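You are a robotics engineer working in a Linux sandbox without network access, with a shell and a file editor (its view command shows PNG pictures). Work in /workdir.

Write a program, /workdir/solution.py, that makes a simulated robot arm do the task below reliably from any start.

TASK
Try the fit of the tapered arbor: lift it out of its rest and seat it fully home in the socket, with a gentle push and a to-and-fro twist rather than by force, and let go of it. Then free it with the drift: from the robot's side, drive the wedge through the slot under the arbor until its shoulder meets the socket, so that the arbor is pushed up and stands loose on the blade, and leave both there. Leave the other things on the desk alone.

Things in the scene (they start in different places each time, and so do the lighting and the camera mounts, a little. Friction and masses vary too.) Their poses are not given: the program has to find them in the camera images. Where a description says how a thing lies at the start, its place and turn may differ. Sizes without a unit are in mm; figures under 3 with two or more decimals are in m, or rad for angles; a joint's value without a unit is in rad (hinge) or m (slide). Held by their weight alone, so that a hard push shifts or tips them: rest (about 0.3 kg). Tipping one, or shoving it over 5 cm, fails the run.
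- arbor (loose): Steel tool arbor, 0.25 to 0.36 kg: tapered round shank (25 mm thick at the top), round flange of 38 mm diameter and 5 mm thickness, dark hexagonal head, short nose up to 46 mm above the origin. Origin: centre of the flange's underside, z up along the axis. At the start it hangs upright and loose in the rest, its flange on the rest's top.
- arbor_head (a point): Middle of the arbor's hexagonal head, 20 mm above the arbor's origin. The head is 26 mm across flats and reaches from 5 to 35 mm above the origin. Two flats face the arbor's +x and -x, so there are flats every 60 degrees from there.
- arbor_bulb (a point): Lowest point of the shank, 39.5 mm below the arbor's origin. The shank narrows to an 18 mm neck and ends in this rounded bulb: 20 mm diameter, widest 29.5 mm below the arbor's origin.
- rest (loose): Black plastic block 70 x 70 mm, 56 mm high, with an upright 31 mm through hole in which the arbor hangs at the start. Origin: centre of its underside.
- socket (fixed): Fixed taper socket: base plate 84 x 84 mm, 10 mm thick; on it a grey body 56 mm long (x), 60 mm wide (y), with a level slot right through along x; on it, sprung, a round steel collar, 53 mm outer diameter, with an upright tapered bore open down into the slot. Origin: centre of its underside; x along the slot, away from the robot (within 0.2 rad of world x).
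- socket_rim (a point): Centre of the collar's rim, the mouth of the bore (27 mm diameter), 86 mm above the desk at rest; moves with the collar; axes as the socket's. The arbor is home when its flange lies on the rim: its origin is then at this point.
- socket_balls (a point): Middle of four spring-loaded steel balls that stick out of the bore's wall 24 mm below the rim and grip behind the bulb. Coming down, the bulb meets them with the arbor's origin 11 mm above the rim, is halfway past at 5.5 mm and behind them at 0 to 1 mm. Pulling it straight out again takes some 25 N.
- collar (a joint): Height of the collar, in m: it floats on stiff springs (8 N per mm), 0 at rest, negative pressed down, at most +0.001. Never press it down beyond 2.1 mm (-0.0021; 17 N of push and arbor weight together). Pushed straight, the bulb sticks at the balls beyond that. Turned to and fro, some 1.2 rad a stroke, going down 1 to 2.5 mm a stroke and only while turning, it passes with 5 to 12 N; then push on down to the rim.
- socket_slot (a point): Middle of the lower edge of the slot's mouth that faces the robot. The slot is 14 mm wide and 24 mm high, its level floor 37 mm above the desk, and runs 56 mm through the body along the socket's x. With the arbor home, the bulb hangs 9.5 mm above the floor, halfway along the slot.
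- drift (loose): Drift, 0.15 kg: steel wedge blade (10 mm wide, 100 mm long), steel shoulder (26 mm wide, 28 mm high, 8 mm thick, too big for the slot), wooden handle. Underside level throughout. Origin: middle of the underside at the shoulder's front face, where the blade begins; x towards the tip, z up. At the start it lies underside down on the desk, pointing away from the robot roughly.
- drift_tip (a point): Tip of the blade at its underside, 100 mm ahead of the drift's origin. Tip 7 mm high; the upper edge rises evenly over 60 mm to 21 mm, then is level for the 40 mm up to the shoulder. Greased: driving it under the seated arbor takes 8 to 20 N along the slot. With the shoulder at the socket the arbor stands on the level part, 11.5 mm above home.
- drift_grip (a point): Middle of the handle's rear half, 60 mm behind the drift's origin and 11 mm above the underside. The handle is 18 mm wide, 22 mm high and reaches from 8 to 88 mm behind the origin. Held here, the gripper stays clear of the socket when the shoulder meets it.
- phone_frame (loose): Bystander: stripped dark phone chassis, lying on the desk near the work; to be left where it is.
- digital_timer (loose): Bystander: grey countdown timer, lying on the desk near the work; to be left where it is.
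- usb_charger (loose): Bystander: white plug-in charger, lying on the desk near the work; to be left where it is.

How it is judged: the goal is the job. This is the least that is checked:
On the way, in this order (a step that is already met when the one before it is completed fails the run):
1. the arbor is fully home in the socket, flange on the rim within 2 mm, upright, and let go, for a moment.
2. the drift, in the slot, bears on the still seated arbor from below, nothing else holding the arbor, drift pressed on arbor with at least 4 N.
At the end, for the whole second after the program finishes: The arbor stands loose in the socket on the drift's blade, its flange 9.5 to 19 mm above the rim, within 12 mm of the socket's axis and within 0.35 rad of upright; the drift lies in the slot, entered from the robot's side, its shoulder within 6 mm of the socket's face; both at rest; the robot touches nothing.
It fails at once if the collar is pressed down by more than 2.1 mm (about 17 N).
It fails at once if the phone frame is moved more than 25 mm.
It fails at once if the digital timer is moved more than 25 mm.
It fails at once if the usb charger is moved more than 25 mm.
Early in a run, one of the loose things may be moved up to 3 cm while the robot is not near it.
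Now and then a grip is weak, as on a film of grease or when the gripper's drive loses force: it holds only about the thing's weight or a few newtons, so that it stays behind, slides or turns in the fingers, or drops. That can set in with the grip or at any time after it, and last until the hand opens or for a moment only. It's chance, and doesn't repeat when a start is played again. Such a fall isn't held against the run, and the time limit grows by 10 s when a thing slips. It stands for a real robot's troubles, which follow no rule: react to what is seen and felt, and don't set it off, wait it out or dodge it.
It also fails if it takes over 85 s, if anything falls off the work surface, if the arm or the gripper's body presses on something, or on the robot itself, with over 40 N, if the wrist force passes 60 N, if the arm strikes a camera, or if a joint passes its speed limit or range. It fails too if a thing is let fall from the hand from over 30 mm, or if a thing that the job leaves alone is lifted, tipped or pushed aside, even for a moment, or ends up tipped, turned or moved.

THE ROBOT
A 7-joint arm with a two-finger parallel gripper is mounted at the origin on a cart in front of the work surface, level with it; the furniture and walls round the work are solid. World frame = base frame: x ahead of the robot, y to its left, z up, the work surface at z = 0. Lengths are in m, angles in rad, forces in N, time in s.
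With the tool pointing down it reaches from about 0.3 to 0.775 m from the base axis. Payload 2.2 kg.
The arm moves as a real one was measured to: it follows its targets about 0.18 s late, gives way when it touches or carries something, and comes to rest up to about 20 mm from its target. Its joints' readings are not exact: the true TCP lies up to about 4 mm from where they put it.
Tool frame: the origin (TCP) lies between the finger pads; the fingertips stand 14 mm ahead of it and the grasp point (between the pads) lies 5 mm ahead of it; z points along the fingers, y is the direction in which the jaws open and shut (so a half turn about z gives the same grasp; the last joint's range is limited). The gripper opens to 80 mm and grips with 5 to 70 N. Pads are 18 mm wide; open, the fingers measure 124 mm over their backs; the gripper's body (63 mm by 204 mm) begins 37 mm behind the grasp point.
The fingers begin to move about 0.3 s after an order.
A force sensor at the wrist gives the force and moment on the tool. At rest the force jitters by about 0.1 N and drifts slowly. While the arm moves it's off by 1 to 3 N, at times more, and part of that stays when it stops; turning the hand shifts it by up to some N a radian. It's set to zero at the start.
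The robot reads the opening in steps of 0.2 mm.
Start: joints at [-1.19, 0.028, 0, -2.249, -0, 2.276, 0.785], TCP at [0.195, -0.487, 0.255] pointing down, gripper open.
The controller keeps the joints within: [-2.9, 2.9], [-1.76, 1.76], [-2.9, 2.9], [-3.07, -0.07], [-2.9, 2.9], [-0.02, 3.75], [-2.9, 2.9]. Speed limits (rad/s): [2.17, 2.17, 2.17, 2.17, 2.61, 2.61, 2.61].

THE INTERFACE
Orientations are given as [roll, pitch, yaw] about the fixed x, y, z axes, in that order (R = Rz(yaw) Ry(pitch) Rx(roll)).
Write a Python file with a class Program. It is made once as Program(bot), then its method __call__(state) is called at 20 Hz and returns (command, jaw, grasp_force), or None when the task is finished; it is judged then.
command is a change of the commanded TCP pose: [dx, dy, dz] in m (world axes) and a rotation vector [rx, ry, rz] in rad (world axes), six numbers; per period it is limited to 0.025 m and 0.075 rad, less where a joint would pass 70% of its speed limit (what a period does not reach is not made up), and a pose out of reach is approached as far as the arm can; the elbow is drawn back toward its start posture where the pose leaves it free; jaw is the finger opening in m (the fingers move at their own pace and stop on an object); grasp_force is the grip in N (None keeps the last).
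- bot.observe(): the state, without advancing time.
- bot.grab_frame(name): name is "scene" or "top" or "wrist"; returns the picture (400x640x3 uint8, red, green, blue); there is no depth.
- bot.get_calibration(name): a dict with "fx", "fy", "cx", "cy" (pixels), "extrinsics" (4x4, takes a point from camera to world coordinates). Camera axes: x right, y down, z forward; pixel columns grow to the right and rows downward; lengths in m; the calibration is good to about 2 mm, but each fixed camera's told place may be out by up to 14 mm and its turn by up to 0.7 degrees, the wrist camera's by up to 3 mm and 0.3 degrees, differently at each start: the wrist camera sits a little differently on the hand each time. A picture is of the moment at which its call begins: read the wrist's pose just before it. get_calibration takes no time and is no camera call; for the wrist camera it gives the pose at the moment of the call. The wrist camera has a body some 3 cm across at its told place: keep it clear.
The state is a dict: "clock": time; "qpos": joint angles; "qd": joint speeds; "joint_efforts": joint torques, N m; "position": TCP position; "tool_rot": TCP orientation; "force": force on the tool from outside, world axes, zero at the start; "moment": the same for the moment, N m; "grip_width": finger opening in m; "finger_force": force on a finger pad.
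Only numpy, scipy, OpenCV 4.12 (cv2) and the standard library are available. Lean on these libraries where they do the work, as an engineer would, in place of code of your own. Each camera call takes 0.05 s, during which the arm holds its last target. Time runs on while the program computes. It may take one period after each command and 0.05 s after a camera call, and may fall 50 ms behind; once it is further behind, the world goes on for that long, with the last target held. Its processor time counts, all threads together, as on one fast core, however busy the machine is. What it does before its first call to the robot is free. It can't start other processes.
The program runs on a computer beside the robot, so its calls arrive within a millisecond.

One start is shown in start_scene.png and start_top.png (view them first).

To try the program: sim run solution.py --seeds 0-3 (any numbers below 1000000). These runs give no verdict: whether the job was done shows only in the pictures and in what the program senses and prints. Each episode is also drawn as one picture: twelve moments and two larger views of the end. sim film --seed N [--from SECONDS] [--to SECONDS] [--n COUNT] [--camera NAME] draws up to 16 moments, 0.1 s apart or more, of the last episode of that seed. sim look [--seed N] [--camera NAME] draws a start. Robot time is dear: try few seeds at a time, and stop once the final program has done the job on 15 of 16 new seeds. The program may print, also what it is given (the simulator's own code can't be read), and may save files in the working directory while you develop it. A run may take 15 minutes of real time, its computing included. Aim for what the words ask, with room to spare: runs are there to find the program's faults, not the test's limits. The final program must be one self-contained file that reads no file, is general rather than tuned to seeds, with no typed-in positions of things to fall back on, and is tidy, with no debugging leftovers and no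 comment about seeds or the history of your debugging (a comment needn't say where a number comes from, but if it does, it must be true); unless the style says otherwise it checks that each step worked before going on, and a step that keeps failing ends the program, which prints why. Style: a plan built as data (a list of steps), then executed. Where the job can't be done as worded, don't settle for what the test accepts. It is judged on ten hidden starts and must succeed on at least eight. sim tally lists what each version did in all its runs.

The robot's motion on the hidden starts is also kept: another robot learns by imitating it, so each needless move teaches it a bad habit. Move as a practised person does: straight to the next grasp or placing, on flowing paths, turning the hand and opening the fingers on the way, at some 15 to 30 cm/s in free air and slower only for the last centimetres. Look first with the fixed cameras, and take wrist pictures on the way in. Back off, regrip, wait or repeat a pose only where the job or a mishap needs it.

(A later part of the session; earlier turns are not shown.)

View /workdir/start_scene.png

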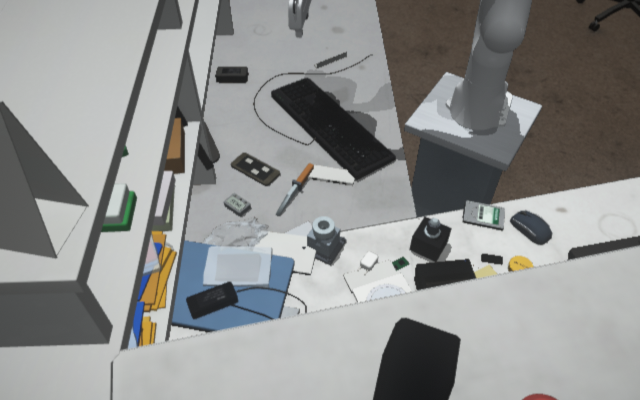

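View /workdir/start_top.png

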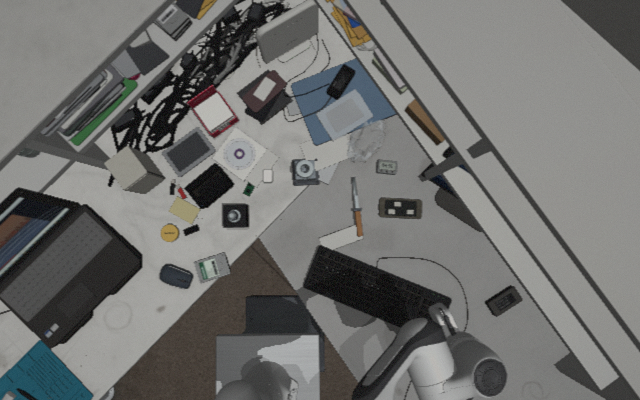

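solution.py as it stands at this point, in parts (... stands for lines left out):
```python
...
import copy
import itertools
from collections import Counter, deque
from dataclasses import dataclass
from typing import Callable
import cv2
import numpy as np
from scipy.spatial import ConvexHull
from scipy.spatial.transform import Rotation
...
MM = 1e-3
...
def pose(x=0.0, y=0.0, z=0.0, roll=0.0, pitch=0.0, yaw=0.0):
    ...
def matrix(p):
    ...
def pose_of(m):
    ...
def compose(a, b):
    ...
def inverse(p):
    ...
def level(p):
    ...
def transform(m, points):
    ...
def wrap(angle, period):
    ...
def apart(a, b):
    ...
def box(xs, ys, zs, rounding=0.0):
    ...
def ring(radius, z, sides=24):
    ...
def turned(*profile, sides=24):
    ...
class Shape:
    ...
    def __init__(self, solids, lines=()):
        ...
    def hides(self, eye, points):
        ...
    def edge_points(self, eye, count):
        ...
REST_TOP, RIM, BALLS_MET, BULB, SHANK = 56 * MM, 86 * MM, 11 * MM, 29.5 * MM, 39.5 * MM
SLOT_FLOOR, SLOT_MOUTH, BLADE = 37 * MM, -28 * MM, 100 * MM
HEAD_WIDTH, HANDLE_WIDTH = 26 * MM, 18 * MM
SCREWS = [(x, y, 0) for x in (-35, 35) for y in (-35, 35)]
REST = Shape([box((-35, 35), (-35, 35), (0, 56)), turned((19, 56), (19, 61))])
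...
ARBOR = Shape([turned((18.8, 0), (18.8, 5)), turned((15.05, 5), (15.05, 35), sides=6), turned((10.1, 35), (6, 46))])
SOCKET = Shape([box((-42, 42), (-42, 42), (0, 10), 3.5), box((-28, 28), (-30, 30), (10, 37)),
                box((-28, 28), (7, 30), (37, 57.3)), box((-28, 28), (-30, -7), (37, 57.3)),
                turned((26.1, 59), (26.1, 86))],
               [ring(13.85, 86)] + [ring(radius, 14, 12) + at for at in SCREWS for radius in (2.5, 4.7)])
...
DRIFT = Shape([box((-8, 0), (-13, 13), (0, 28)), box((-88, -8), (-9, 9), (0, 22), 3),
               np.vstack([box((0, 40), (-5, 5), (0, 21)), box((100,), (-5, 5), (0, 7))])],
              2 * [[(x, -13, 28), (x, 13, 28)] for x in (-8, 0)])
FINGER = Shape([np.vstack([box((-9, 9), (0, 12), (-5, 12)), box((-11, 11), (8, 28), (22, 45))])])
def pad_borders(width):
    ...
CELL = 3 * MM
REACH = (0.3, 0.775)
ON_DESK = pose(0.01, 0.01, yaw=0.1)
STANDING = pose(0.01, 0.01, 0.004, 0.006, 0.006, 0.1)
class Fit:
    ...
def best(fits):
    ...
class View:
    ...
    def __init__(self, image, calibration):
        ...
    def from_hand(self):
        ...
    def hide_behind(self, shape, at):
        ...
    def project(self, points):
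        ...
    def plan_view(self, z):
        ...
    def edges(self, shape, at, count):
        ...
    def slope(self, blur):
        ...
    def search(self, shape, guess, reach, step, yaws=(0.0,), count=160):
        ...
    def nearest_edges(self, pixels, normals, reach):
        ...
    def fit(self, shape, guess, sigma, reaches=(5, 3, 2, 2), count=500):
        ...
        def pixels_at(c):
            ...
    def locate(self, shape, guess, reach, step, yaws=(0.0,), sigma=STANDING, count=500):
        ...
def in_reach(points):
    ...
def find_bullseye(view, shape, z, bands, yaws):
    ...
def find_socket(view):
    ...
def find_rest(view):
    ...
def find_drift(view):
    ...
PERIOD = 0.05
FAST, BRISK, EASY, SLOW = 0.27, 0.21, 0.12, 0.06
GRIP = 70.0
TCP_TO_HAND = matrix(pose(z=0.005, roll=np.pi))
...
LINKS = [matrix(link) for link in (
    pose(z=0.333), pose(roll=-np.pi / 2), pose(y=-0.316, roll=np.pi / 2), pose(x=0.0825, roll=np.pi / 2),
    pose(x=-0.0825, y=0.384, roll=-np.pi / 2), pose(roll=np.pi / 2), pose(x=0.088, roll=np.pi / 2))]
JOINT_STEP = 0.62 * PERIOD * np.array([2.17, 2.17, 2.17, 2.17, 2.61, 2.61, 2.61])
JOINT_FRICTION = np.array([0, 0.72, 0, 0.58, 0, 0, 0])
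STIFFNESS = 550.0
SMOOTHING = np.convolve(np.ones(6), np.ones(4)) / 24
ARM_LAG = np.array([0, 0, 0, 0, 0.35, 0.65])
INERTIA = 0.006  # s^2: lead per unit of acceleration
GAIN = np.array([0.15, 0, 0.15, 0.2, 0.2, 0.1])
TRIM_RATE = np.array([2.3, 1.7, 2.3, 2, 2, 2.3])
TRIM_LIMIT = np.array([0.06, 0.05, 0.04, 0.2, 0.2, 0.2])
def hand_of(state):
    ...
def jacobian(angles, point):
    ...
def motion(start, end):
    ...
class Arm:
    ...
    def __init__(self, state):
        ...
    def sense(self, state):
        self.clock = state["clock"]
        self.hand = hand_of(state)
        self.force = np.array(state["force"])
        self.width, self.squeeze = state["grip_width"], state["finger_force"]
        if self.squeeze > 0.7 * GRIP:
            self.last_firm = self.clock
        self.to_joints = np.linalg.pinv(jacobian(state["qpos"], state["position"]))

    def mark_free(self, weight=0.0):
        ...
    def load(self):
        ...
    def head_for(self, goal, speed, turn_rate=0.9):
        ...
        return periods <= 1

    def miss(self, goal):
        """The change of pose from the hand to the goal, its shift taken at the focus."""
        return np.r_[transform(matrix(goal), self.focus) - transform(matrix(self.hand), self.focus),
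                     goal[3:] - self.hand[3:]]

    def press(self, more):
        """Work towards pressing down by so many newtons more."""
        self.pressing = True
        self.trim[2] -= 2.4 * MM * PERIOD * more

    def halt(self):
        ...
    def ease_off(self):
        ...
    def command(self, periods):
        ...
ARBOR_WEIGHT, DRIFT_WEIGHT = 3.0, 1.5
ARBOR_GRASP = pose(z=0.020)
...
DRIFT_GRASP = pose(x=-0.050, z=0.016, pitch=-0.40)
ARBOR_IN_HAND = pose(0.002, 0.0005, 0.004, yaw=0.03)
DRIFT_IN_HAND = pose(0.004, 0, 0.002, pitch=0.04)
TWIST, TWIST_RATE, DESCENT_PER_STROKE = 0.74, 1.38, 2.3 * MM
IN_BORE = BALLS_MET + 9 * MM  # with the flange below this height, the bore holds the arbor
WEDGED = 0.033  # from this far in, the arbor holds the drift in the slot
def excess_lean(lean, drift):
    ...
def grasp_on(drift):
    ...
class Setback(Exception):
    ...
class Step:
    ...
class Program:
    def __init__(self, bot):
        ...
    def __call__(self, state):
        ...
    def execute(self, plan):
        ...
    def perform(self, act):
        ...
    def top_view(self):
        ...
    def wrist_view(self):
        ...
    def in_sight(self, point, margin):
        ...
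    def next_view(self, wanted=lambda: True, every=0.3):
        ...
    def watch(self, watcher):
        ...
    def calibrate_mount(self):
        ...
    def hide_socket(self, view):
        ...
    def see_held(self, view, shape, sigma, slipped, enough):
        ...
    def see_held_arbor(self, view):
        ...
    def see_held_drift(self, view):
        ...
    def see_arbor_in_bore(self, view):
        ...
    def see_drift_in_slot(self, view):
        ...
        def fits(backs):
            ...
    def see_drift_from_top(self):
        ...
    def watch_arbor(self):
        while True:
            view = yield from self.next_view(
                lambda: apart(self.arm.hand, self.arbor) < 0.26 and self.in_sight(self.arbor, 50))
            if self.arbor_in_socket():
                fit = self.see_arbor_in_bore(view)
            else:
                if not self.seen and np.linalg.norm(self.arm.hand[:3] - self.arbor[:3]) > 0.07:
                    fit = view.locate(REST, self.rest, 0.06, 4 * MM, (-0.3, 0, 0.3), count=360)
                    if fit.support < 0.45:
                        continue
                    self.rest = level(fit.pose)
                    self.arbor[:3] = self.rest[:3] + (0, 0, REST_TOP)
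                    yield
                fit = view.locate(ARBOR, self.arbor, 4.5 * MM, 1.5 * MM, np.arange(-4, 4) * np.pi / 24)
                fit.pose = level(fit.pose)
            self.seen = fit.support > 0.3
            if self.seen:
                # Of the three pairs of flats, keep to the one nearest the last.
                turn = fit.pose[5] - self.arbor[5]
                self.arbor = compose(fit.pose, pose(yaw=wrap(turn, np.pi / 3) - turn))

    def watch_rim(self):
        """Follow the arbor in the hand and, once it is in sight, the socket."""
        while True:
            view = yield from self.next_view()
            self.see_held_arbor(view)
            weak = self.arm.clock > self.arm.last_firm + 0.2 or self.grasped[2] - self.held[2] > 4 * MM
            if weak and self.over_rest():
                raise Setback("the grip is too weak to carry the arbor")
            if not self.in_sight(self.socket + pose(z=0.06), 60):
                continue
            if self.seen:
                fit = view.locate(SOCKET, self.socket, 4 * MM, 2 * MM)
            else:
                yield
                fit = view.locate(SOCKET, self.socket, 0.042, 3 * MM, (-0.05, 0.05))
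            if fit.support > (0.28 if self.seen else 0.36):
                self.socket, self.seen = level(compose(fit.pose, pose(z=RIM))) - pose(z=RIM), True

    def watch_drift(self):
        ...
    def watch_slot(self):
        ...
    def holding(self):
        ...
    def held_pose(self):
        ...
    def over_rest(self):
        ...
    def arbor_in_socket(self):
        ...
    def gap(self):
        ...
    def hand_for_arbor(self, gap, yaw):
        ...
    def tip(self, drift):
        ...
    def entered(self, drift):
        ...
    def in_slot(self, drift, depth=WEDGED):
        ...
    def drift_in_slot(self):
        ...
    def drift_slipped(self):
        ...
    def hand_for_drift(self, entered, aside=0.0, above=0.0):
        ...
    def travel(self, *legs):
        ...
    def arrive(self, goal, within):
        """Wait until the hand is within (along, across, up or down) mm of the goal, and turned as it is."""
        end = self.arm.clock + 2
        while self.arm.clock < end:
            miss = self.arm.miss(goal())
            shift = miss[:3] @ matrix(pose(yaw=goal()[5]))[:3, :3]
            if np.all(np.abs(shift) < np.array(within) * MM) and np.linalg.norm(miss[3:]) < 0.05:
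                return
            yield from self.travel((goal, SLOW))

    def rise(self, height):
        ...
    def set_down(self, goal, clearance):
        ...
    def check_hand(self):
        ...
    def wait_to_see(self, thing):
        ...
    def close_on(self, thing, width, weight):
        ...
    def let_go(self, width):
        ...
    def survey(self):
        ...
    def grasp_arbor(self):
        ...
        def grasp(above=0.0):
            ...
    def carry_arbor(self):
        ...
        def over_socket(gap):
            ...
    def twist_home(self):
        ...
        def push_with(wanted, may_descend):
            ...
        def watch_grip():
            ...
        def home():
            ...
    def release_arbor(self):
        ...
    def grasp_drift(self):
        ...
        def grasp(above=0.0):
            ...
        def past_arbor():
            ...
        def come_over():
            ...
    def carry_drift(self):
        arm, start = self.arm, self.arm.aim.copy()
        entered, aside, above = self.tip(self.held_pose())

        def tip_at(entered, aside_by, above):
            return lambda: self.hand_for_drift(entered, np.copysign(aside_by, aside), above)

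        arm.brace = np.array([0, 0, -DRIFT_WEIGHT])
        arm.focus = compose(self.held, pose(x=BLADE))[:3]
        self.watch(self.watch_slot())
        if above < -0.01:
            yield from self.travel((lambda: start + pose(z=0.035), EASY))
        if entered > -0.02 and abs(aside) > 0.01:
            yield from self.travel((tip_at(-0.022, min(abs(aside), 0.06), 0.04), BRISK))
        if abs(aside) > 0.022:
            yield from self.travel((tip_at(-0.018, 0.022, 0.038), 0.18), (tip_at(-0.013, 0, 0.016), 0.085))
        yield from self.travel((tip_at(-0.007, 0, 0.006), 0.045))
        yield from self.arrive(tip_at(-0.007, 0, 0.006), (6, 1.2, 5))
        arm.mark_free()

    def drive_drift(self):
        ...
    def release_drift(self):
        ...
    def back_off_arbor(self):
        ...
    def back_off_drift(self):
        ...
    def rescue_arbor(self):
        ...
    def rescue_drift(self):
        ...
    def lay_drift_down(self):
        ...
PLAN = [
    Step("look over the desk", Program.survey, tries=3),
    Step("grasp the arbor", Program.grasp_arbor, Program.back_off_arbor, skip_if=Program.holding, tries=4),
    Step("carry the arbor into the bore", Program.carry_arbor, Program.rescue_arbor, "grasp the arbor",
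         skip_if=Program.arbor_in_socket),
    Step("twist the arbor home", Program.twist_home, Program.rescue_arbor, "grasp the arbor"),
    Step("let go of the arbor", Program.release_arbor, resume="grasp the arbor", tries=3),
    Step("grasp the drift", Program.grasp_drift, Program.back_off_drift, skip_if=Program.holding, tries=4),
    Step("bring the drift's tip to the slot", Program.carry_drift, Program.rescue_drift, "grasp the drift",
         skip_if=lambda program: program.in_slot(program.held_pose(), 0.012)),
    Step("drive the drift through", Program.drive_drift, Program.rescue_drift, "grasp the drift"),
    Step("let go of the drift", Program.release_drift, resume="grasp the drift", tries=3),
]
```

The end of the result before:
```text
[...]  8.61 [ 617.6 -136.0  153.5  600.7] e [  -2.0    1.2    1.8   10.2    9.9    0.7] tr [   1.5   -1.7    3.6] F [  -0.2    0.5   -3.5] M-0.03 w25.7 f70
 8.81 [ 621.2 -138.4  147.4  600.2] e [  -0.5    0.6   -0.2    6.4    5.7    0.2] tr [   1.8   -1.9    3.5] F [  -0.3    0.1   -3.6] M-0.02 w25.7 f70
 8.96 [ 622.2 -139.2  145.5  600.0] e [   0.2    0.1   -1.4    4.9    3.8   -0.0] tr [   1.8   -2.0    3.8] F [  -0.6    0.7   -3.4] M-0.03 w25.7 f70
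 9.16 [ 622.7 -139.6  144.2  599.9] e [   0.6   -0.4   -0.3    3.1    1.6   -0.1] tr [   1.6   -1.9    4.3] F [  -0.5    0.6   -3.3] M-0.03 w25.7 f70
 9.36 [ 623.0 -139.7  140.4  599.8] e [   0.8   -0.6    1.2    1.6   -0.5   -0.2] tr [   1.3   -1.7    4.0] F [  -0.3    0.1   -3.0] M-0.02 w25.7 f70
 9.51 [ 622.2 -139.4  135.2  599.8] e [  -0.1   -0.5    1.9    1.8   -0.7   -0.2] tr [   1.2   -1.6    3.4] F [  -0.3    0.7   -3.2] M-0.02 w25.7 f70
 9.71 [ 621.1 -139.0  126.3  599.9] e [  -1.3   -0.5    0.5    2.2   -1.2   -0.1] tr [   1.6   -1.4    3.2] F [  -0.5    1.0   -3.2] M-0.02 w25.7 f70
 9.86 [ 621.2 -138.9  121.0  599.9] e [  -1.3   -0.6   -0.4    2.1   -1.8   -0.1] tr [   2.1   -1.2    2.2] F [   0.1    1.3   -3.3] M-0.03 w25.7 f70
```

```bash
cd /workdir && python3 - <<'E'
s=open('solution.py').read()
def rep(a,b,n=1):
    global s
    assert s.count(a)==n,(s.count(a),a)
    s=s.replace(a,b)
rep('''            if fit.support > (0.28 if self.seen else 0.36):
                self.socket, self.seen = level(compose(fit.pose, pose(z=RIM))) - pose(z=RIM), True
''','''            self.seen = fit.support > 0.3
            if self.seen:
                self.socket = level(compose(fit.pose, pose(z=RIM))) - pose(z=RIM)
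''')
rep('''        self.to_joints = np.linalg.pinv(jacobian(state["qpos"], state["position"]))
''','''        to_hand = jacobian(state["qpos"], state["position"])
        self.to_joints, self.velocity = np.linalg.pinv(to_hand), to_hand @ state["qd"]
''')
rep('''    def press(self, more):''','''    def focus_velocity(self):
        return self.velocity[:3] + np.cross(self.velocity[3:], matrix(self.hand)[:3, :3] @ self.focus)

    def press(self, more):''')
rep('''        """Wait until the hand is within (along, across, up or down) mm of the goal, and turned as it is."""
        end = self.arm.clock + 2
        while self.arm.clock < end:
            miss = self.arm.miss(goal())
            shift = miss[:3] @ matrix(pose(yaw=goal()[5]))[:3, :3]
            if np.all(np.abs(shift) < np.array(within) * MM) and np.linalg.norm(miss[3:]) < 0.05:
                return
''','''        """Wait until the hand is within (along, across, up or down) mm of the goal and not swinging across it."""
        end, within = self.arm.clock + 2, np.array(within) * MM
        while self.arm.clock < end:
            miss, axes = self.arm.miss(goal()), matrix(pose(yaw=goal()[5]))[:3, :3]
            shift, swing = miss[:3] @ axes, 0.15 * self.arm.focus_velocity() @ axes[:, 1]
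            if np.all(np.abs(shift) < within) and abs(shift[1] - swing) < within[1] and np.linalg.norm(miss[3:]) < 0.05:
                return
''')
rep("(6, 1.2, 5))","(6, 1.4, 5))")
open('solution.py','w').write(s)
E
sed -n 560,1130p solution.py
```

```text
                if setbacks[step.name] >= step.tries:
                    print(f"Giving up: '{step.name}' failed {step.tries} times.")
                    return
                self.arm.halt()
                recovering = True

    def perform(self, act):
        """Run an action, and with it the camera watcher that it may start."""
        self.watcher = None
        for _ in act(self):
            if self.watcher:
                next(self.watcher)
            yield

    # ---- seeing

    def top_view(self):
        return View(self.bot.grab_frame("top"), self.bot.get_calibration("top"))

    def wrist_view(self):
        state, calibration = self.bot.observe(), self.bot.get_calibration("wrist")
        view = View(self.bot.grab_frame("wrist"), calibration)
        view.hand = hand_of(state)
        view.camera = view.camera @ self.mount
        for side, yaw in ((1, 0), (-1, np.pi)):
            view.hide_behind(FINGER, compose(view.hand, pose(y=side * state["grip_width"] / 2, yaw=yaw)))
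        self.last_picture = state["clock"]
        return view

    def in_sight(self, point, margin):
        c = self.bot.get_calibration("wrist")
        x, y, z = transform(np.linalg.inv(c["extrinsics"]), point[:3])
        return z > 0 and abs(x) * c["fx"] / z < c["cx"] - margin and abs(y) * c["fy"] / z < c["cy"] - margin

    def next_view(self, wanted=lambda: True, every=0.3):
        """Wait until a wrist picture is due and wanted, then take it."""
        yield
        while self.arm.clock < self.last_picture + every - PERIOD / 2 or not wanted():
            yield
        return self.wrist_view()

    def watch(self, watcher):
        self.watcher, self.seen = watcher, False

    def calibrate_mount(self):
        """Find how the wrist camera really sits on the hand, from where the finger pads appear."""
        view = self.wrist_view().from_hand()
        view.occluders = []
        pads, sigma = pad_borders(self.arm.width), pose(0.003, 0.003, 0.003, yaw=0.003)
        fit = best(view.fit(pads, view.search(pads, pose(z=z), 5 * MM, MM), sigma, count=160)
                   for z in (-2 * MM, 0, 2 * MM))
        if fit.support > 0.6:
            self.mount = self.mount @ np.linalg.inv(matrix(fit.pose) @ view.camera) @ view.camera

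    def hide_socket(self, view):
        view.hide_behind(SOCKET, self.socket)
        view.hide_behind(ARBOR, self.socket + pose(z=RIM + BALLS_MET / 2))

    def see_held(self, view, shape, sigma, slipped, enough):
        """Update the held thing's pose in the hand, trying the slipped poses if it is not where it was."""
        near = view.from_hand()
        fit = near.fit(shape, self.held, sigma, (8, 4, 2, 2))
        if fit.support < enough:
            other = best(near.fit(shape, guess, sigma, (10, 5, 3, 2), 300) for guess in slipped)
            if other.support > fit.support + 0.04:
                fit = other
        if fit.support > 0.65 * enough:
            self.held = fit.pose
        view.hide_behind(shape, compose(view.hand, self.held))
        return fit.support > 0.65 * enough

    def see_held_arbor(self, view):
        slipped = [self.held + pose(z=z * MM) for z in (-16, -11, -6, 5)]
        self.see_held(view, ARBOR, ARBOR_IN_HAND, slipped, 0.3)

    def see_held_drift(self, view):
        slipped = [compose(self.held, pose(x=x * MM)) for x in (-6, -12, -18, -24)]
        if not self.in_slot(self.held_pose(), 0.005):
            slipped += [compose(pose(pitch=pitch), self.held) for pitch in (0.1, 0.2, 0.3, 0.45, 0.6)]
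        return self.see_held(view, DRIFT, DRIFT_IN_HAND, slipped, 0.57)

    def see_arbor_in_bore(self, view):
        """Look for the arbor left in the bore, where it leans on its bulb unless it is home."""
        bulb, turns = pose(*self.socket[:2], self.arbor[2] - BULB), (-0.35, 0, 0.35)
        leans = [(0, 0)] + [(0.1 * np.cos(a), 0.1 * np.sin(a)) for a in np.arange(6) * np.pi / 3]
        guesses = [compose(bulb + pose(roll=roll, pitch=pitch), pose(z=BULB, yaw=self.arbor[5] + turn))
                   for roll, pitch in leans for turn in turns]
        guesses += [pose(*self.socket[:2], self.socket[2] + RIM, yaw=self.arbor[5] + turn) for turn in turns]
        sigma = pose(0.002, 0.002, 0.003, 0.05, 0.05, 0.15)
        fit = best(view.fit(ARBOR, guess, sigma, (12, 7, 3), 120) for guess in guesses)
        return view.fit(ARBOR, fit.pose, sigma, (4, 2, 2))

    def see_drift_in_slot(self, view):
        """Look for the drift left in the slot, where it may have slid back or tipped on the floor's edge."""
        self.hide_socket(view)
        mouth = compose(self.socket, pose(SLOT_MOUTH, 0, SLOT_FLOOR))
        outside = BLADE - self.entered(self.drift)
        sigma = pose(0.004, 0.002, 0.0015, pitch=0.05, yaw=0.03)

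        def fits(backs):
            for pitch, back in itertools.product((0, -0.09), backs):
                guess = compose(compose(mouth, pose(pitch=pitch)), pose(x=-max(outside + back * MM, 0)))
                yield view.fit(DRIFT, guess, sigma, (8, 4, 2, 2), 400)

        fit = best(fits((0, 5)))
        return fit if fit.support > 0.62 else best([fit, *fits((-15, -10, -5, 10, 15, 20, 25, 30))])

    def see_drift_from_top(self):
        fit = find_drift(self.top_view())
        if fit.support > 0.52:
            self.drift = fit.pose + pose(*(self.socket - self.socket_from_top)[:2])

    def watch_arbor(self):
        while True:
            view = yield from self.next_view(
                lambda: apart(self.arm.hand, self.arbor) < 0.26 and self.in_sight(self.arbor, 50))
            if self.arbor_in_socket():
                fit = self.see_arbor_in_bore(view)
            else:
                if not self.seen and np.linalg.norm(self.arm.hand[:3] - self.arbor[:3]) > 0.07:
                    fit = view.locate(REST, self.rest, 0.06, 4 * MM, (-0.3, 0, 0.3), count=360)
                    if fit.support < 0.45:
                        continue
                    self.rest = level(fit.pose)
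                    self.arbor[:3] = self.rest[:3] + (0, 0, REST_TOP)
                    yield
                fit = view.locate(ARBOR, self.arbor, 4.5 * MM, 1.5 * MM, np.arange(-4, 4) * np.pi / 24)
                fit.pose = level(fit.pose)
            self.seen = fit.support > 0.3
            if self.seen:
                # Of the three pairs of flats, keep to the one nearest the last.
                turn = fit.pose[5] - self.arbor[5]
                self.arbor = compose(fit.pose, pose(yaw=wrap(turn, np.pi / 3) - turn))

    def watch_rim(self):
        """Follow the arbor in the hand and, once it is in sight, the socket."""
        while True:
            view = yield from self.next_view()
            self.see_held_arbor(view)
            weak = self.arm.clock > self.arm.last_firm + 0.2 or self.grasped[2] - self.held[2] > 4 * MM
            if weak and self.over_rest():
                raise Setback("the grip is too weak to carry the arbor")
            if not self.in_sight(self.socket + pose(z=0.06), 60):
                continue
            if self.seen:
                fit = view.locate(SOCKET, self.socket, 4 * MM, 2 * MM)
            else:
                yield
                fit = view.locate(SOCKET, self.socket, 0.042, 3 * MM, (-0.05, 0.05))
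            self.seen = fit.support > 0.3
            if self.seen:
                self.socket = level(compose(fit.pose, pose(z=RIM))) - pose(z=RIM)

    def watch_drift(self):
        sigma = STANDING if self.drift_lies_flat else STANDING + pose(z=0.004, pitch=0.05)
        while True:
            view = yield from self.next_view(
                lambda: apart(self.arm.hand, self.drift) < 0.16 and self.in_sight(self.drift, 70))
            if self.drift_in_slot():
                fit = self.see_drift_in_slot(view)
            else:
                reach = (10 if self.seen else 20) * MM
                fit = view.locate(DRIFT, self.drift, reach, 2 * MM, (-0.04, 0, 0.04), sigma)
                if fit.support < 0.5 and not self.seen:
                    yield
                    fit = best([fit, view.fit(DRIFT, find_drift(view).pose, sigma)])
                fit.pose[3:5] *= (0, not self.drift_lies_flat)
            self.seen = fit.support > 0.45
            if self.seen:
                self.drift = fit.pose

    def watch_slot(self):
        """Follow the drift in the hand and, until the tip is in, the socket."""
        rough, unseen = abs(self.tip(self.held_pose())[1]) > 0.02, 0
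        while True:
            view = yield from self.next_view()
            entering = not self.in_slot(self.held_pose(), 0.005)
            if not entering:
                self.hide_socket(view)
            unseen = 0 if self.see_held_drift(view) else unseen + 1
            if unseen > 1:
                if entering:  # take it that the tip has dropped to the desk
                    droop = np.arcsin(np.clip((view.hand[2] - DRIFT_GRASP[2]) / (BLADE - DRIFT_GRASP[0]), 0.2, 1))
                    self.held = compose(pose(pitch=droop), self.grasped)
                raise Setback("the drift is not where the fingers took it")
            if self.drift_slipped():
                raise Setback("the drift slid or turned in the fingers")
            if entering and self.in_sight(compose(self.socket, pose(x=-0.042, z=0.005)), 20):
                # Only the plate's near edge shows, which tells its height poorly: start each fit from the desk.
                guess = self.socket * (1, 1, 0, 1, 1, 1)
                sigma = pose(0.005, 0.005, 0.0007, yaw=0.01) if rough else pose(0.002, 0.002, 0.0007, yaw=0.003)
                fit = view.locate(SOCKET, guess, (9 if rough else 3) * MM, 1.5 * MM, sigma=sigma, count=1500)
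                if fit.support > 0.3 and fit.points > (130 if rough else 70):
                    self.socket, rough = level(fit.pose), False

    # ---- where things are

    def holding(self):
        return self.held is not None and self.arm.width > 10 * MM

    def held_pose(self):
        return compose(self.arm.hand, self.held)

    def over_rest(self):
        return apart(self.arm.hand, self.rest) < 0.012

    def arbor_in_socket(self):
        return apart(self.arbor, self.socket) < 0.012

    def gap(self):
        """Height of the held arbor's flange above the rim."""
        return self.held_pose()[2] - self.socket[2] - RIM

    def hand_for_arbor(self, gap, yaw):
        """The hand's pose that puts the held arbor on the socket's axis."""
        arbor = pose(*self.socket[:2], self.socket[2] + RIM + gap, yaw=yaw)
        return compose(arbor, inverse(self.held * (1, 1, 1, 0, 1, 0)))

    def tip(self, drift):
        """Where the tip of a drift at this pose is: past the slot's mouth, to its left, above its floor."""
        return compose(inverse(self.socket), compose(drift, pose(x=BLADE)))[:3] - (SLOT_MOUTH, 0, SLOT_FLOOR)

    def entered(self, drift):
        return self.tip(drift)[0]

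    def in_slot(self, drift, depth=WEDGED):
        entered, aside, above = self.tip(drift)
        return entered > depth and abs(aside) < 0.012 and abs(above) < 0.02

    def drift_in_slot(self):
        return self.in_slot(self.drift, WEDGED / 2)

    def drift_slipped(self):
        """Whether it needs a new grasp. Part way in, the slot's floor carries a drooping tip well enough."""
        slid, *_, turned_by, _ = np.abs(inverse(self.held) - inverse(self.grasped))
        part_way = self.in_slot(self.held_pose(), 0.005) and not self.in_slot(self.held_pose())
        return slid > 6 * MM or (turned_by > 0.12 and not part_way)

    def hand_for_drift(self, entered, aside=0.0, above=0.0):
        """The hand's pose that puts the held drift in line with the slot; after misses it tries either side."""
        aside += (0, 0, 2.5 * MM, -2.5 * MM)[self.slot_misses % 4]
        tip = compose(self.socket, pose(SLOT_MOUTH + entered, aside, SLOT_FLOOR + above))
        tip[4] = excess_lean(self.held[4], compose(tip, pose(x=-BLADE)))
        return compose(compose(tip, pose(x=-BLADE)), inverse(self.held))

    # ---- moving

    def travel(self, *legs):
        """Pass through (goal, speed) legs without stopping; goals are functions, as pictures refine them."""
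        for goal, speed in legs:
            there = False
            while not there:
                self.check_hand()
                there = self.arm.head_for(goal(), speed)
                yield

    def arrive(self, goal, within):
        """Wait until the hand is within (along, across, up or down) mm of the goal and not swinging across it."""
        end, within = self.arm.clock + 2, np.array(within) * MM
        while self.arm.clock < end:
            miss, axes = self.arm.miss(goal()), matrix(pose(yaw=goal()[5]))[:3, :3]
            shift, swing = miss[:3] @ axes, 0.15 * self.arm.focus_velocity() @ axes[:, 1]
            if np.all(np.abs(shift) < within) and abs(shift[1] - swing) < within[1] and np.linalg.norm(miss[3:]) < 0.05:
                return
            yield from self.travel((goal, SLOW))

    def rise(self, height):
        above = self.arm.aim + pose(z=height)
        yield from self.travel((lambda: above, EASY))
        yield from self.arrive(lambda: above, (15, 15, 15))

    def set_down(self, goal, clearance):
        """Carry the held thing over the goal, at that clearance if it has left it, and lower it until it bears."""
        arm, start = self.arm, self.arm.aim.copy()
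        if apart(start, goal) > 0.012:
            above = goal + pose(z=max(clearance, start[2] - goal[2]))
            yield from self.travel((lambda: start + pose(z=above[2] - start[2]), EASY), (lambda: above, BRISK))
            yield from self.arrive(lambda: above, (4, 4, 15))
        arm.mark_free()
        end = arm.clock + 3
        while self.holding() and arm.miss(goal)[2] < -1.5 * MM and arm.load()[2] < 10 and arm.clock < end:
            arm.head_for(goal, EASY if arm.aim[2] > goal[2] + 0.02 else SLOW)
            yield
        arm.ease_off()

    def check_hand(self):
        if self.held is not None and not self.holding():
            raise Setback("it slipped out of the fingers")
        if np.linalg.norm(self.arm.force) > 22 and self.arm.aim[2] <= self.arm.hand[2] + 0.01:
            raise Setback("the hand bumped into something")

    def wait_to_see(self, thing):
        end = self.arm.clock + 1.5
        while not self.seen:
            if self.arm.clock > end:
                raise Setback(f"the wrist camera does not find the {thing}")
            yield

    def close_on(self, thing, width, weight):
        """Close the fingers on the thing at that pose, and note how it lies in the hand."""
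        arm, self.watcher = self.arm, None
        arm.mark_free(weight)
        arm.jaw, end = 0.0, arm.clock + 1.2
        while abs(arm.width - width) > 1.5 * MM or arm.last_firm < arm.clock:
            if arm.clock > end:
                raise Setback(f"the fingers closed to {arm.width / MM:.1f} mm with {arm.squeeze:.0f} N")
            yield
        self.held = self.grasped = compose(inverse(arm.hand), thing) * (1, 0, 1, 0, 1, 0)

    def let_go(self, width):
        """Open the fingers and wait until they are clear of a thing of that width."""
        arm = self.arm
        self.held, arm.focus, arm.brace = None, np.zeros(3), np.zeros(3)
        arm.jaw, end = width + 0.02, arm.clock + 1.5
        while arm.clock < end and arm.width < width + 8 * MM:
            yield

    # ---- the steps

    def survey(self):
        yield
        top = self.top_view()
        self.calibrate_mount()
        fits = {"socket": find_socket(top), "rest": find_rest(top), "drift": find_drift(top)}
        for name, fit in fits.items():
            if fit.support < 0.42:
                raise Setback(f"the top camera does not find the {name}")
        self.socket, self.rest, self.drift = (fit.pose for fit in fits.values())
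        self.socket_from_top = self.socket.copy()
        self.arbor = pose(*self.rest[:2], REST_TOP, yaw=-0.15)

    def grasp_arbor(self):
        arm = self.arm

        def grasp(above=0.0):
            return level(compose(self.arbor, ARBOR_GRASP)) + pose(z=above)

        arm.jaw = 0.05
        self.watch(self.watch_arbor())
        if apart(arm.aim, self.arbor) > 0.012:
            yield from self.travel((lambda: grasp(0.065), FAST))
        yield from self.wait_to_see("arbor")
        if arm.aim[2] > grasp(0.015)[2]:
            yield from self.travel((lambda: grasp(0.015), EASY))
        yield from self.travel((grasp, SLOW))
        yield from self.arrive(grasp, (3, 3, 7))
        yield from self.close_on(self.arbor, HEAD_WIDTH, ARBOR_WEIGHT)
        if self.arbor_in_socket():
            self.see_held(self.wrist_view(), ARBOR, ARBOR_IN_HAND + pose(pitch=0.05), [], 0.3)

    def carry_arbor(self):
        arm, start = self.arm, self.arm.aim.copy()
        yaw = np.copysign(0.6, start[5])

        def over_socket(gap):
            return lambda: self.hand_for_arbor(gap, yaw)

        arm.brace = np.array([0, 0, -ARBOR_WEIGHT])
        self.watch(self.watch_rim())
        if self.over_rest():
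            yield from self.travel((lambda: start + pose(z=0.015), EASY), (lambda: start + pose(z=0.075), BRISK))
        yield from self.travel((over_socket(SHANK + 0.032), BRISK))
        yield from self.wait_to_see("socket")
        yield from self.travel((over_socket(SHANK + 0.005), SLOW))
        yield from self.arrive(over_socket(SHANK + 0.005), (3, 3, 20))
        arm.mark_free()
        end = arm.clock + 3
        while self.gap() > IN_BORE:
            self.check_hand()
            if arm.load()[2] > 6 or arm.clock > end:
                raise Setback("the bulb does not go into the bore")
            arm.head_for(self.hand_for_arbor(BALLS_MET + MM, yaw), 0.045)
            yield

    def twist_home(self):
        """Turn to and fro under a light push that follows a slow descent, then push on down to the rim."""
        arm = self.arm
        yaw, due = arm.aim[5], BALLS_MET
        height = self.hand_for_arbor(min(self.gap(), BALLS_MET + MM), yaw)[2]
        end_of_stroke = np.copysign(TWIST, -yaw)
        most, stroke_gap, stalls = 10.5, np.inf, 0
        pushes = deque([0.0], 2)

        def push_with(wanted, may_descend):
            pushes.append(arm.load()[2])
            arm.give = MM * arm.load() * (1, 1, 0)
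            more = wanted - max(pushes)
            arm.press(3 * more if more < -1 else more if may_descend else min(more, 0))

        def watch_grip():
            while True:
                self.see_held_arbor((yield from self.next_view(lambda: abs(arm.hand[5]) > 0.55, 0.8)))

        def home():
            if self.gap() > 0.8 * MM:
                return False
            self.see_held_arbor(self.wrist_view())  # the fingers may have slid down instead
            return self.gap() < 2 * MM

        self.watch(watch_grip())
        while not home():
            if abs(arm.width - HEAD_WIDTH) > 2 * MM or self.held[2] < -0.033:
                raise Setback("the fingers have lost their hold on the flats")
            due -= DESCENT_PER_STROKE * TWIST_RATE * PERIOD / (2 * TWIST)
            due = min(np.clip(due, self.gap() - 3 * MM, self.gap() + 1.5 * MM), BALLS_MET)
            yaw += np.clip(end_of_stroke - yaw, -TWIST_RATE * PERIOD, TWIST_RATE * PERIOD)
            arm.aim = self.hand_for_arbor(0, yaw)
            arm.aim[2] = height
            wanted = 7 + 1.6 * (min(self.gap(), BALLS_MET) - due) / MM
            push_with(min(wanted, most), abs(arm.hand[5]) < 0.55 or self.gap() > BALLS_MET)
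            if abs(yaw - end_of_stroke) < 1e-6:
                end_of_stroke = -end_of_stroke
                if stroke_gap - self.gap() < 0.4 * MM:
                    if self.gap() < 3 * MM:
                        break
                    most, stalls = min(most + 1, 12.5), stalls + 1
                    if stalls > 4:
                        raise Setback(f"the arbor sticks {self.gap() / MM:.1f} mm above the rim")
                stroke_gap = self.gap()
            yield
        self.watcher, end = None, arm.clock + 2
        while (min(pushes) < 6 or abs(arm.hand[5] - yaw) > 0.15) and arm.clock < end:
            push_with(8, True)
            yield

    def release_arbor(self):
        arm = self.arm
        place = self.held_pose()[:3]
        arm.ease_off()
        arm.jaw = HEAD_WIDTH + 0.02
        yield
        self.see_drift_from_top()
        yield from self.let_go(HEAD_WIDTH)
        view = self.wrist_view()
        arbor = view.fit(ARBOR, pose(*place, yaw=view.hand[5]), pose(0.001, 0.001, 0.005, yaw=0.05), (8, 4, 2, 2))
        self.arbor = arbor.pose
        view.hide_behind(ARBOR, arbor.pose)
        socket = view.fit(SOCKET, self.socket, pose(0.001, 0.001, 0.002, yaw=0.01))
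        gap = arbor.pose[2] - socket.pose[2] - RIM
        if gap > 2.5 * MM:
            raise Setback(f"the flange stands {gap / MM:.1f} mm above the rim")

    def grasp_drift(self):
        arm, start = self.arm, self.arm.aim.copy()

        def grasp(above=0.0):
            return compose(self.drift, grasp_on(self.drift)) + pose(z=above)

        def past_arbor():
            between = start + 0.35 * (grasp() - start)
            return pose(*between[:2], self.arbor[2] + 0.08, *between[3:])

        def come_over():
            if apart(arm.aim, grasp()) > 0.035 or abs(arm.aim[5] - grasp()[5]) > 0.15:
                yield from self.travel((lambda: grasp(0.06), BRISK))

        arm.jaw = 0.04
        if apart(arm.hand, self.arbor) < 0.02:
            yield from self.travel((lambda: start + pose(z=0.055), BRISK), (past_arbor, BRISK))
        self.watch(self.watch_drift())
        yield from come_over()
        yield from self.wait_to_see("drift")
        yield from come_over()
        if arm.aim[2] > grasp(0.02)[2]:
            yield from self.travel((lambda: grasp(0.02), EASY))
        yield from self.travel((grasp, 0.05))
        yield from self.arrive(grasp, (5, 3, 5))
        yield from self.close_on(self.drift, HANDLE_WIDTH, DRIFT_WEIGHT)
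        if not self.drift_in_slot():
            self.drift_place = self.drift
        # One picture cannot tell pitch from yaw, so fix the yaw now, while the pitch is known.
        view = self.wrist_view()
        self.hide_socket(view)
        self.see_held(view, DRIFT, pose(0.004, 0.001, 0.002, yaw=0.01), [], 0.55)
        self.grasped = self.held

    def carry_drift(self):
        arm, start = self.arm, self.arm.aim.copy()
        entered, aside, above = self.tip(self.held_pose())

        def tip_at(entered, aside_by, above):
            return lambda: self.hand_for_drift(entered, np.copysign(aside_by, aside), above)

        arm.brace = np.array([0, 0, -DRIFT_WEIGHT])
        arm.focus = compose(self.held, pose(x=BLADE))[:3]
        self.watch(self.watch_slot())
        if above < -0.01:
            yield from self.travel((lambda: start + pose(z=0.035), EASY))
        if entered > -0.02 and abs(aside) > 0.01:
            yield from self.travel((tip_at(-0.022, min(abs(aside), 0.06), 0.04), BRISK))
        if abs(aside) > 0.022:
            yield from self.travel((tip_at(-0.018, 0.022, 0.038), 0.18), (tip_at(-0.013, 0, 0.016), 0.085))
        yield from self.travel((tip_at(-0.007, 0, 0.006), 0.045))
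        yield from self.arrive(tip_at(-0.007, 0, 0.006), (6, 1.4, 5))
        arm.mark_free()

    def drive_drift(self):
        arm = self.arm
        along = matrix(self.socket)[:3, 0]
        due, end = self.entered(compose(arm.aim, self.held)), arm.clock + 10
        braced = 0.0
        self.watch(self.watch_slot())
        while True:
            push, entered = -arm.load() @ along, self.entered(self.held_pose())
            if entered > BLADE - 4 * MM and push > 8:
                return
            if not self.holding():
                raise Setback("it slipped out of the fingers")
            if entered < 0.008 and push > 6:
                self.slot_misses += 1
                raise Setback("the tip missed the slot")
            if push > 38 or arm.clock > end:
                raise Setback(f"the drift sticks {entered / MM:.0f} mm into the slot")
            due += PERIOD * np.interp(due, (0.008, 0.02, 0.04, 0.05), (0.035, 0.05, 0.05, 0.04))
            due = min(np.clip(due, entered + 0.014 * (entered > WEDGED), entered + 0.026), BLADE + 8 * MM)
            arm.aim = self.hand_for_drift(due, above=np.interp(due, (0.012, 0.028), (0.006, 0)))
            if entered > 0.008:
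                braced += 0.5 * (0.7 * max(push, 0) - braced)
                arm.focus, arm.brace = np.zeros(3), -braced * along
                arm.give = 0.8 * MM * (arm.load() + push * along)
            if entered > 0.015:
                # A blade held off the slot's floor would lift the arbor too far and let it topple.
                arm.press(0.7 * (3 - arm.load()[2]))
            yield

    def release_drift(self):
        arm = self.arm
        self.drift = level(self.held_pose())
        arm.ease_off()
        yield from self.let_go(HANDLE_WIDTH)
        away = compose(arm.aim, pose(z=0.06))
        yield from self.travel((lambda: away, BRISK))
        yield from self.arrive(lambda: away, (12, 12, 12))
        view = self.wrist_view()
        socket = view.locate(SOCKET, self.socket, 4 * MM, 2 * MM)
        if socket.support > 0.3:
            self.socket = level(socket.pose)
        fit = self.see_drift_in_slot(view)
        if fit.support < 0.45:
            raise Setback("the drift is not to be seen in the slot")
        self.drift = fit.pose
        if self.entered(level(fit.pose)) < BLADE - 4 * MM:
            raise Setback("the shoulder stands off the socket")

    # ---- the recoveries

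    def back_off_arbor(self):
        """Open after a poor grasp; rise for another look after anything else."""
        yield from self.let_go(HEAD_WIDTH) if self.arm.jaw == 0 else self.rise(0.04)

    def back_off_drift(self):
        if self.arm.jaw == 0:
            yield from self.let_go(HANDLE_WIDTH)
        else:
            yield from self.rise(0.04)
            self.see_drift_from_top()

    def rescue_arbor(self):
        """Leave the arbor in the rest or the bore for a new grasp; if it is held elsewhere, lift it clear."""
        at_socket = apart(self.held_pose(), self.socket) < 0.012
        if at_socket and (self.gap() < IN_BORE or not self.holding()):
            self.arbor = self.socket * (1, 1, 1, 0, 0, 0) + pose(
                z=RIM + np.clip(self.gap(), 0, BALLS_MET), yaw=self.arm.aim[5])
            self.arm.ease_off()
        elif self.holding() and apart(self.arm.hand, self.rest) < 0.03:
            yield from self.set_down(level(compose(self.arbor, inverse(self.held))), SHANK + 0.015)
        elif self.holding():
            yield from self.rise(0.03)
            return
        yield from self.let_go(HEAD_WIDTH)
```

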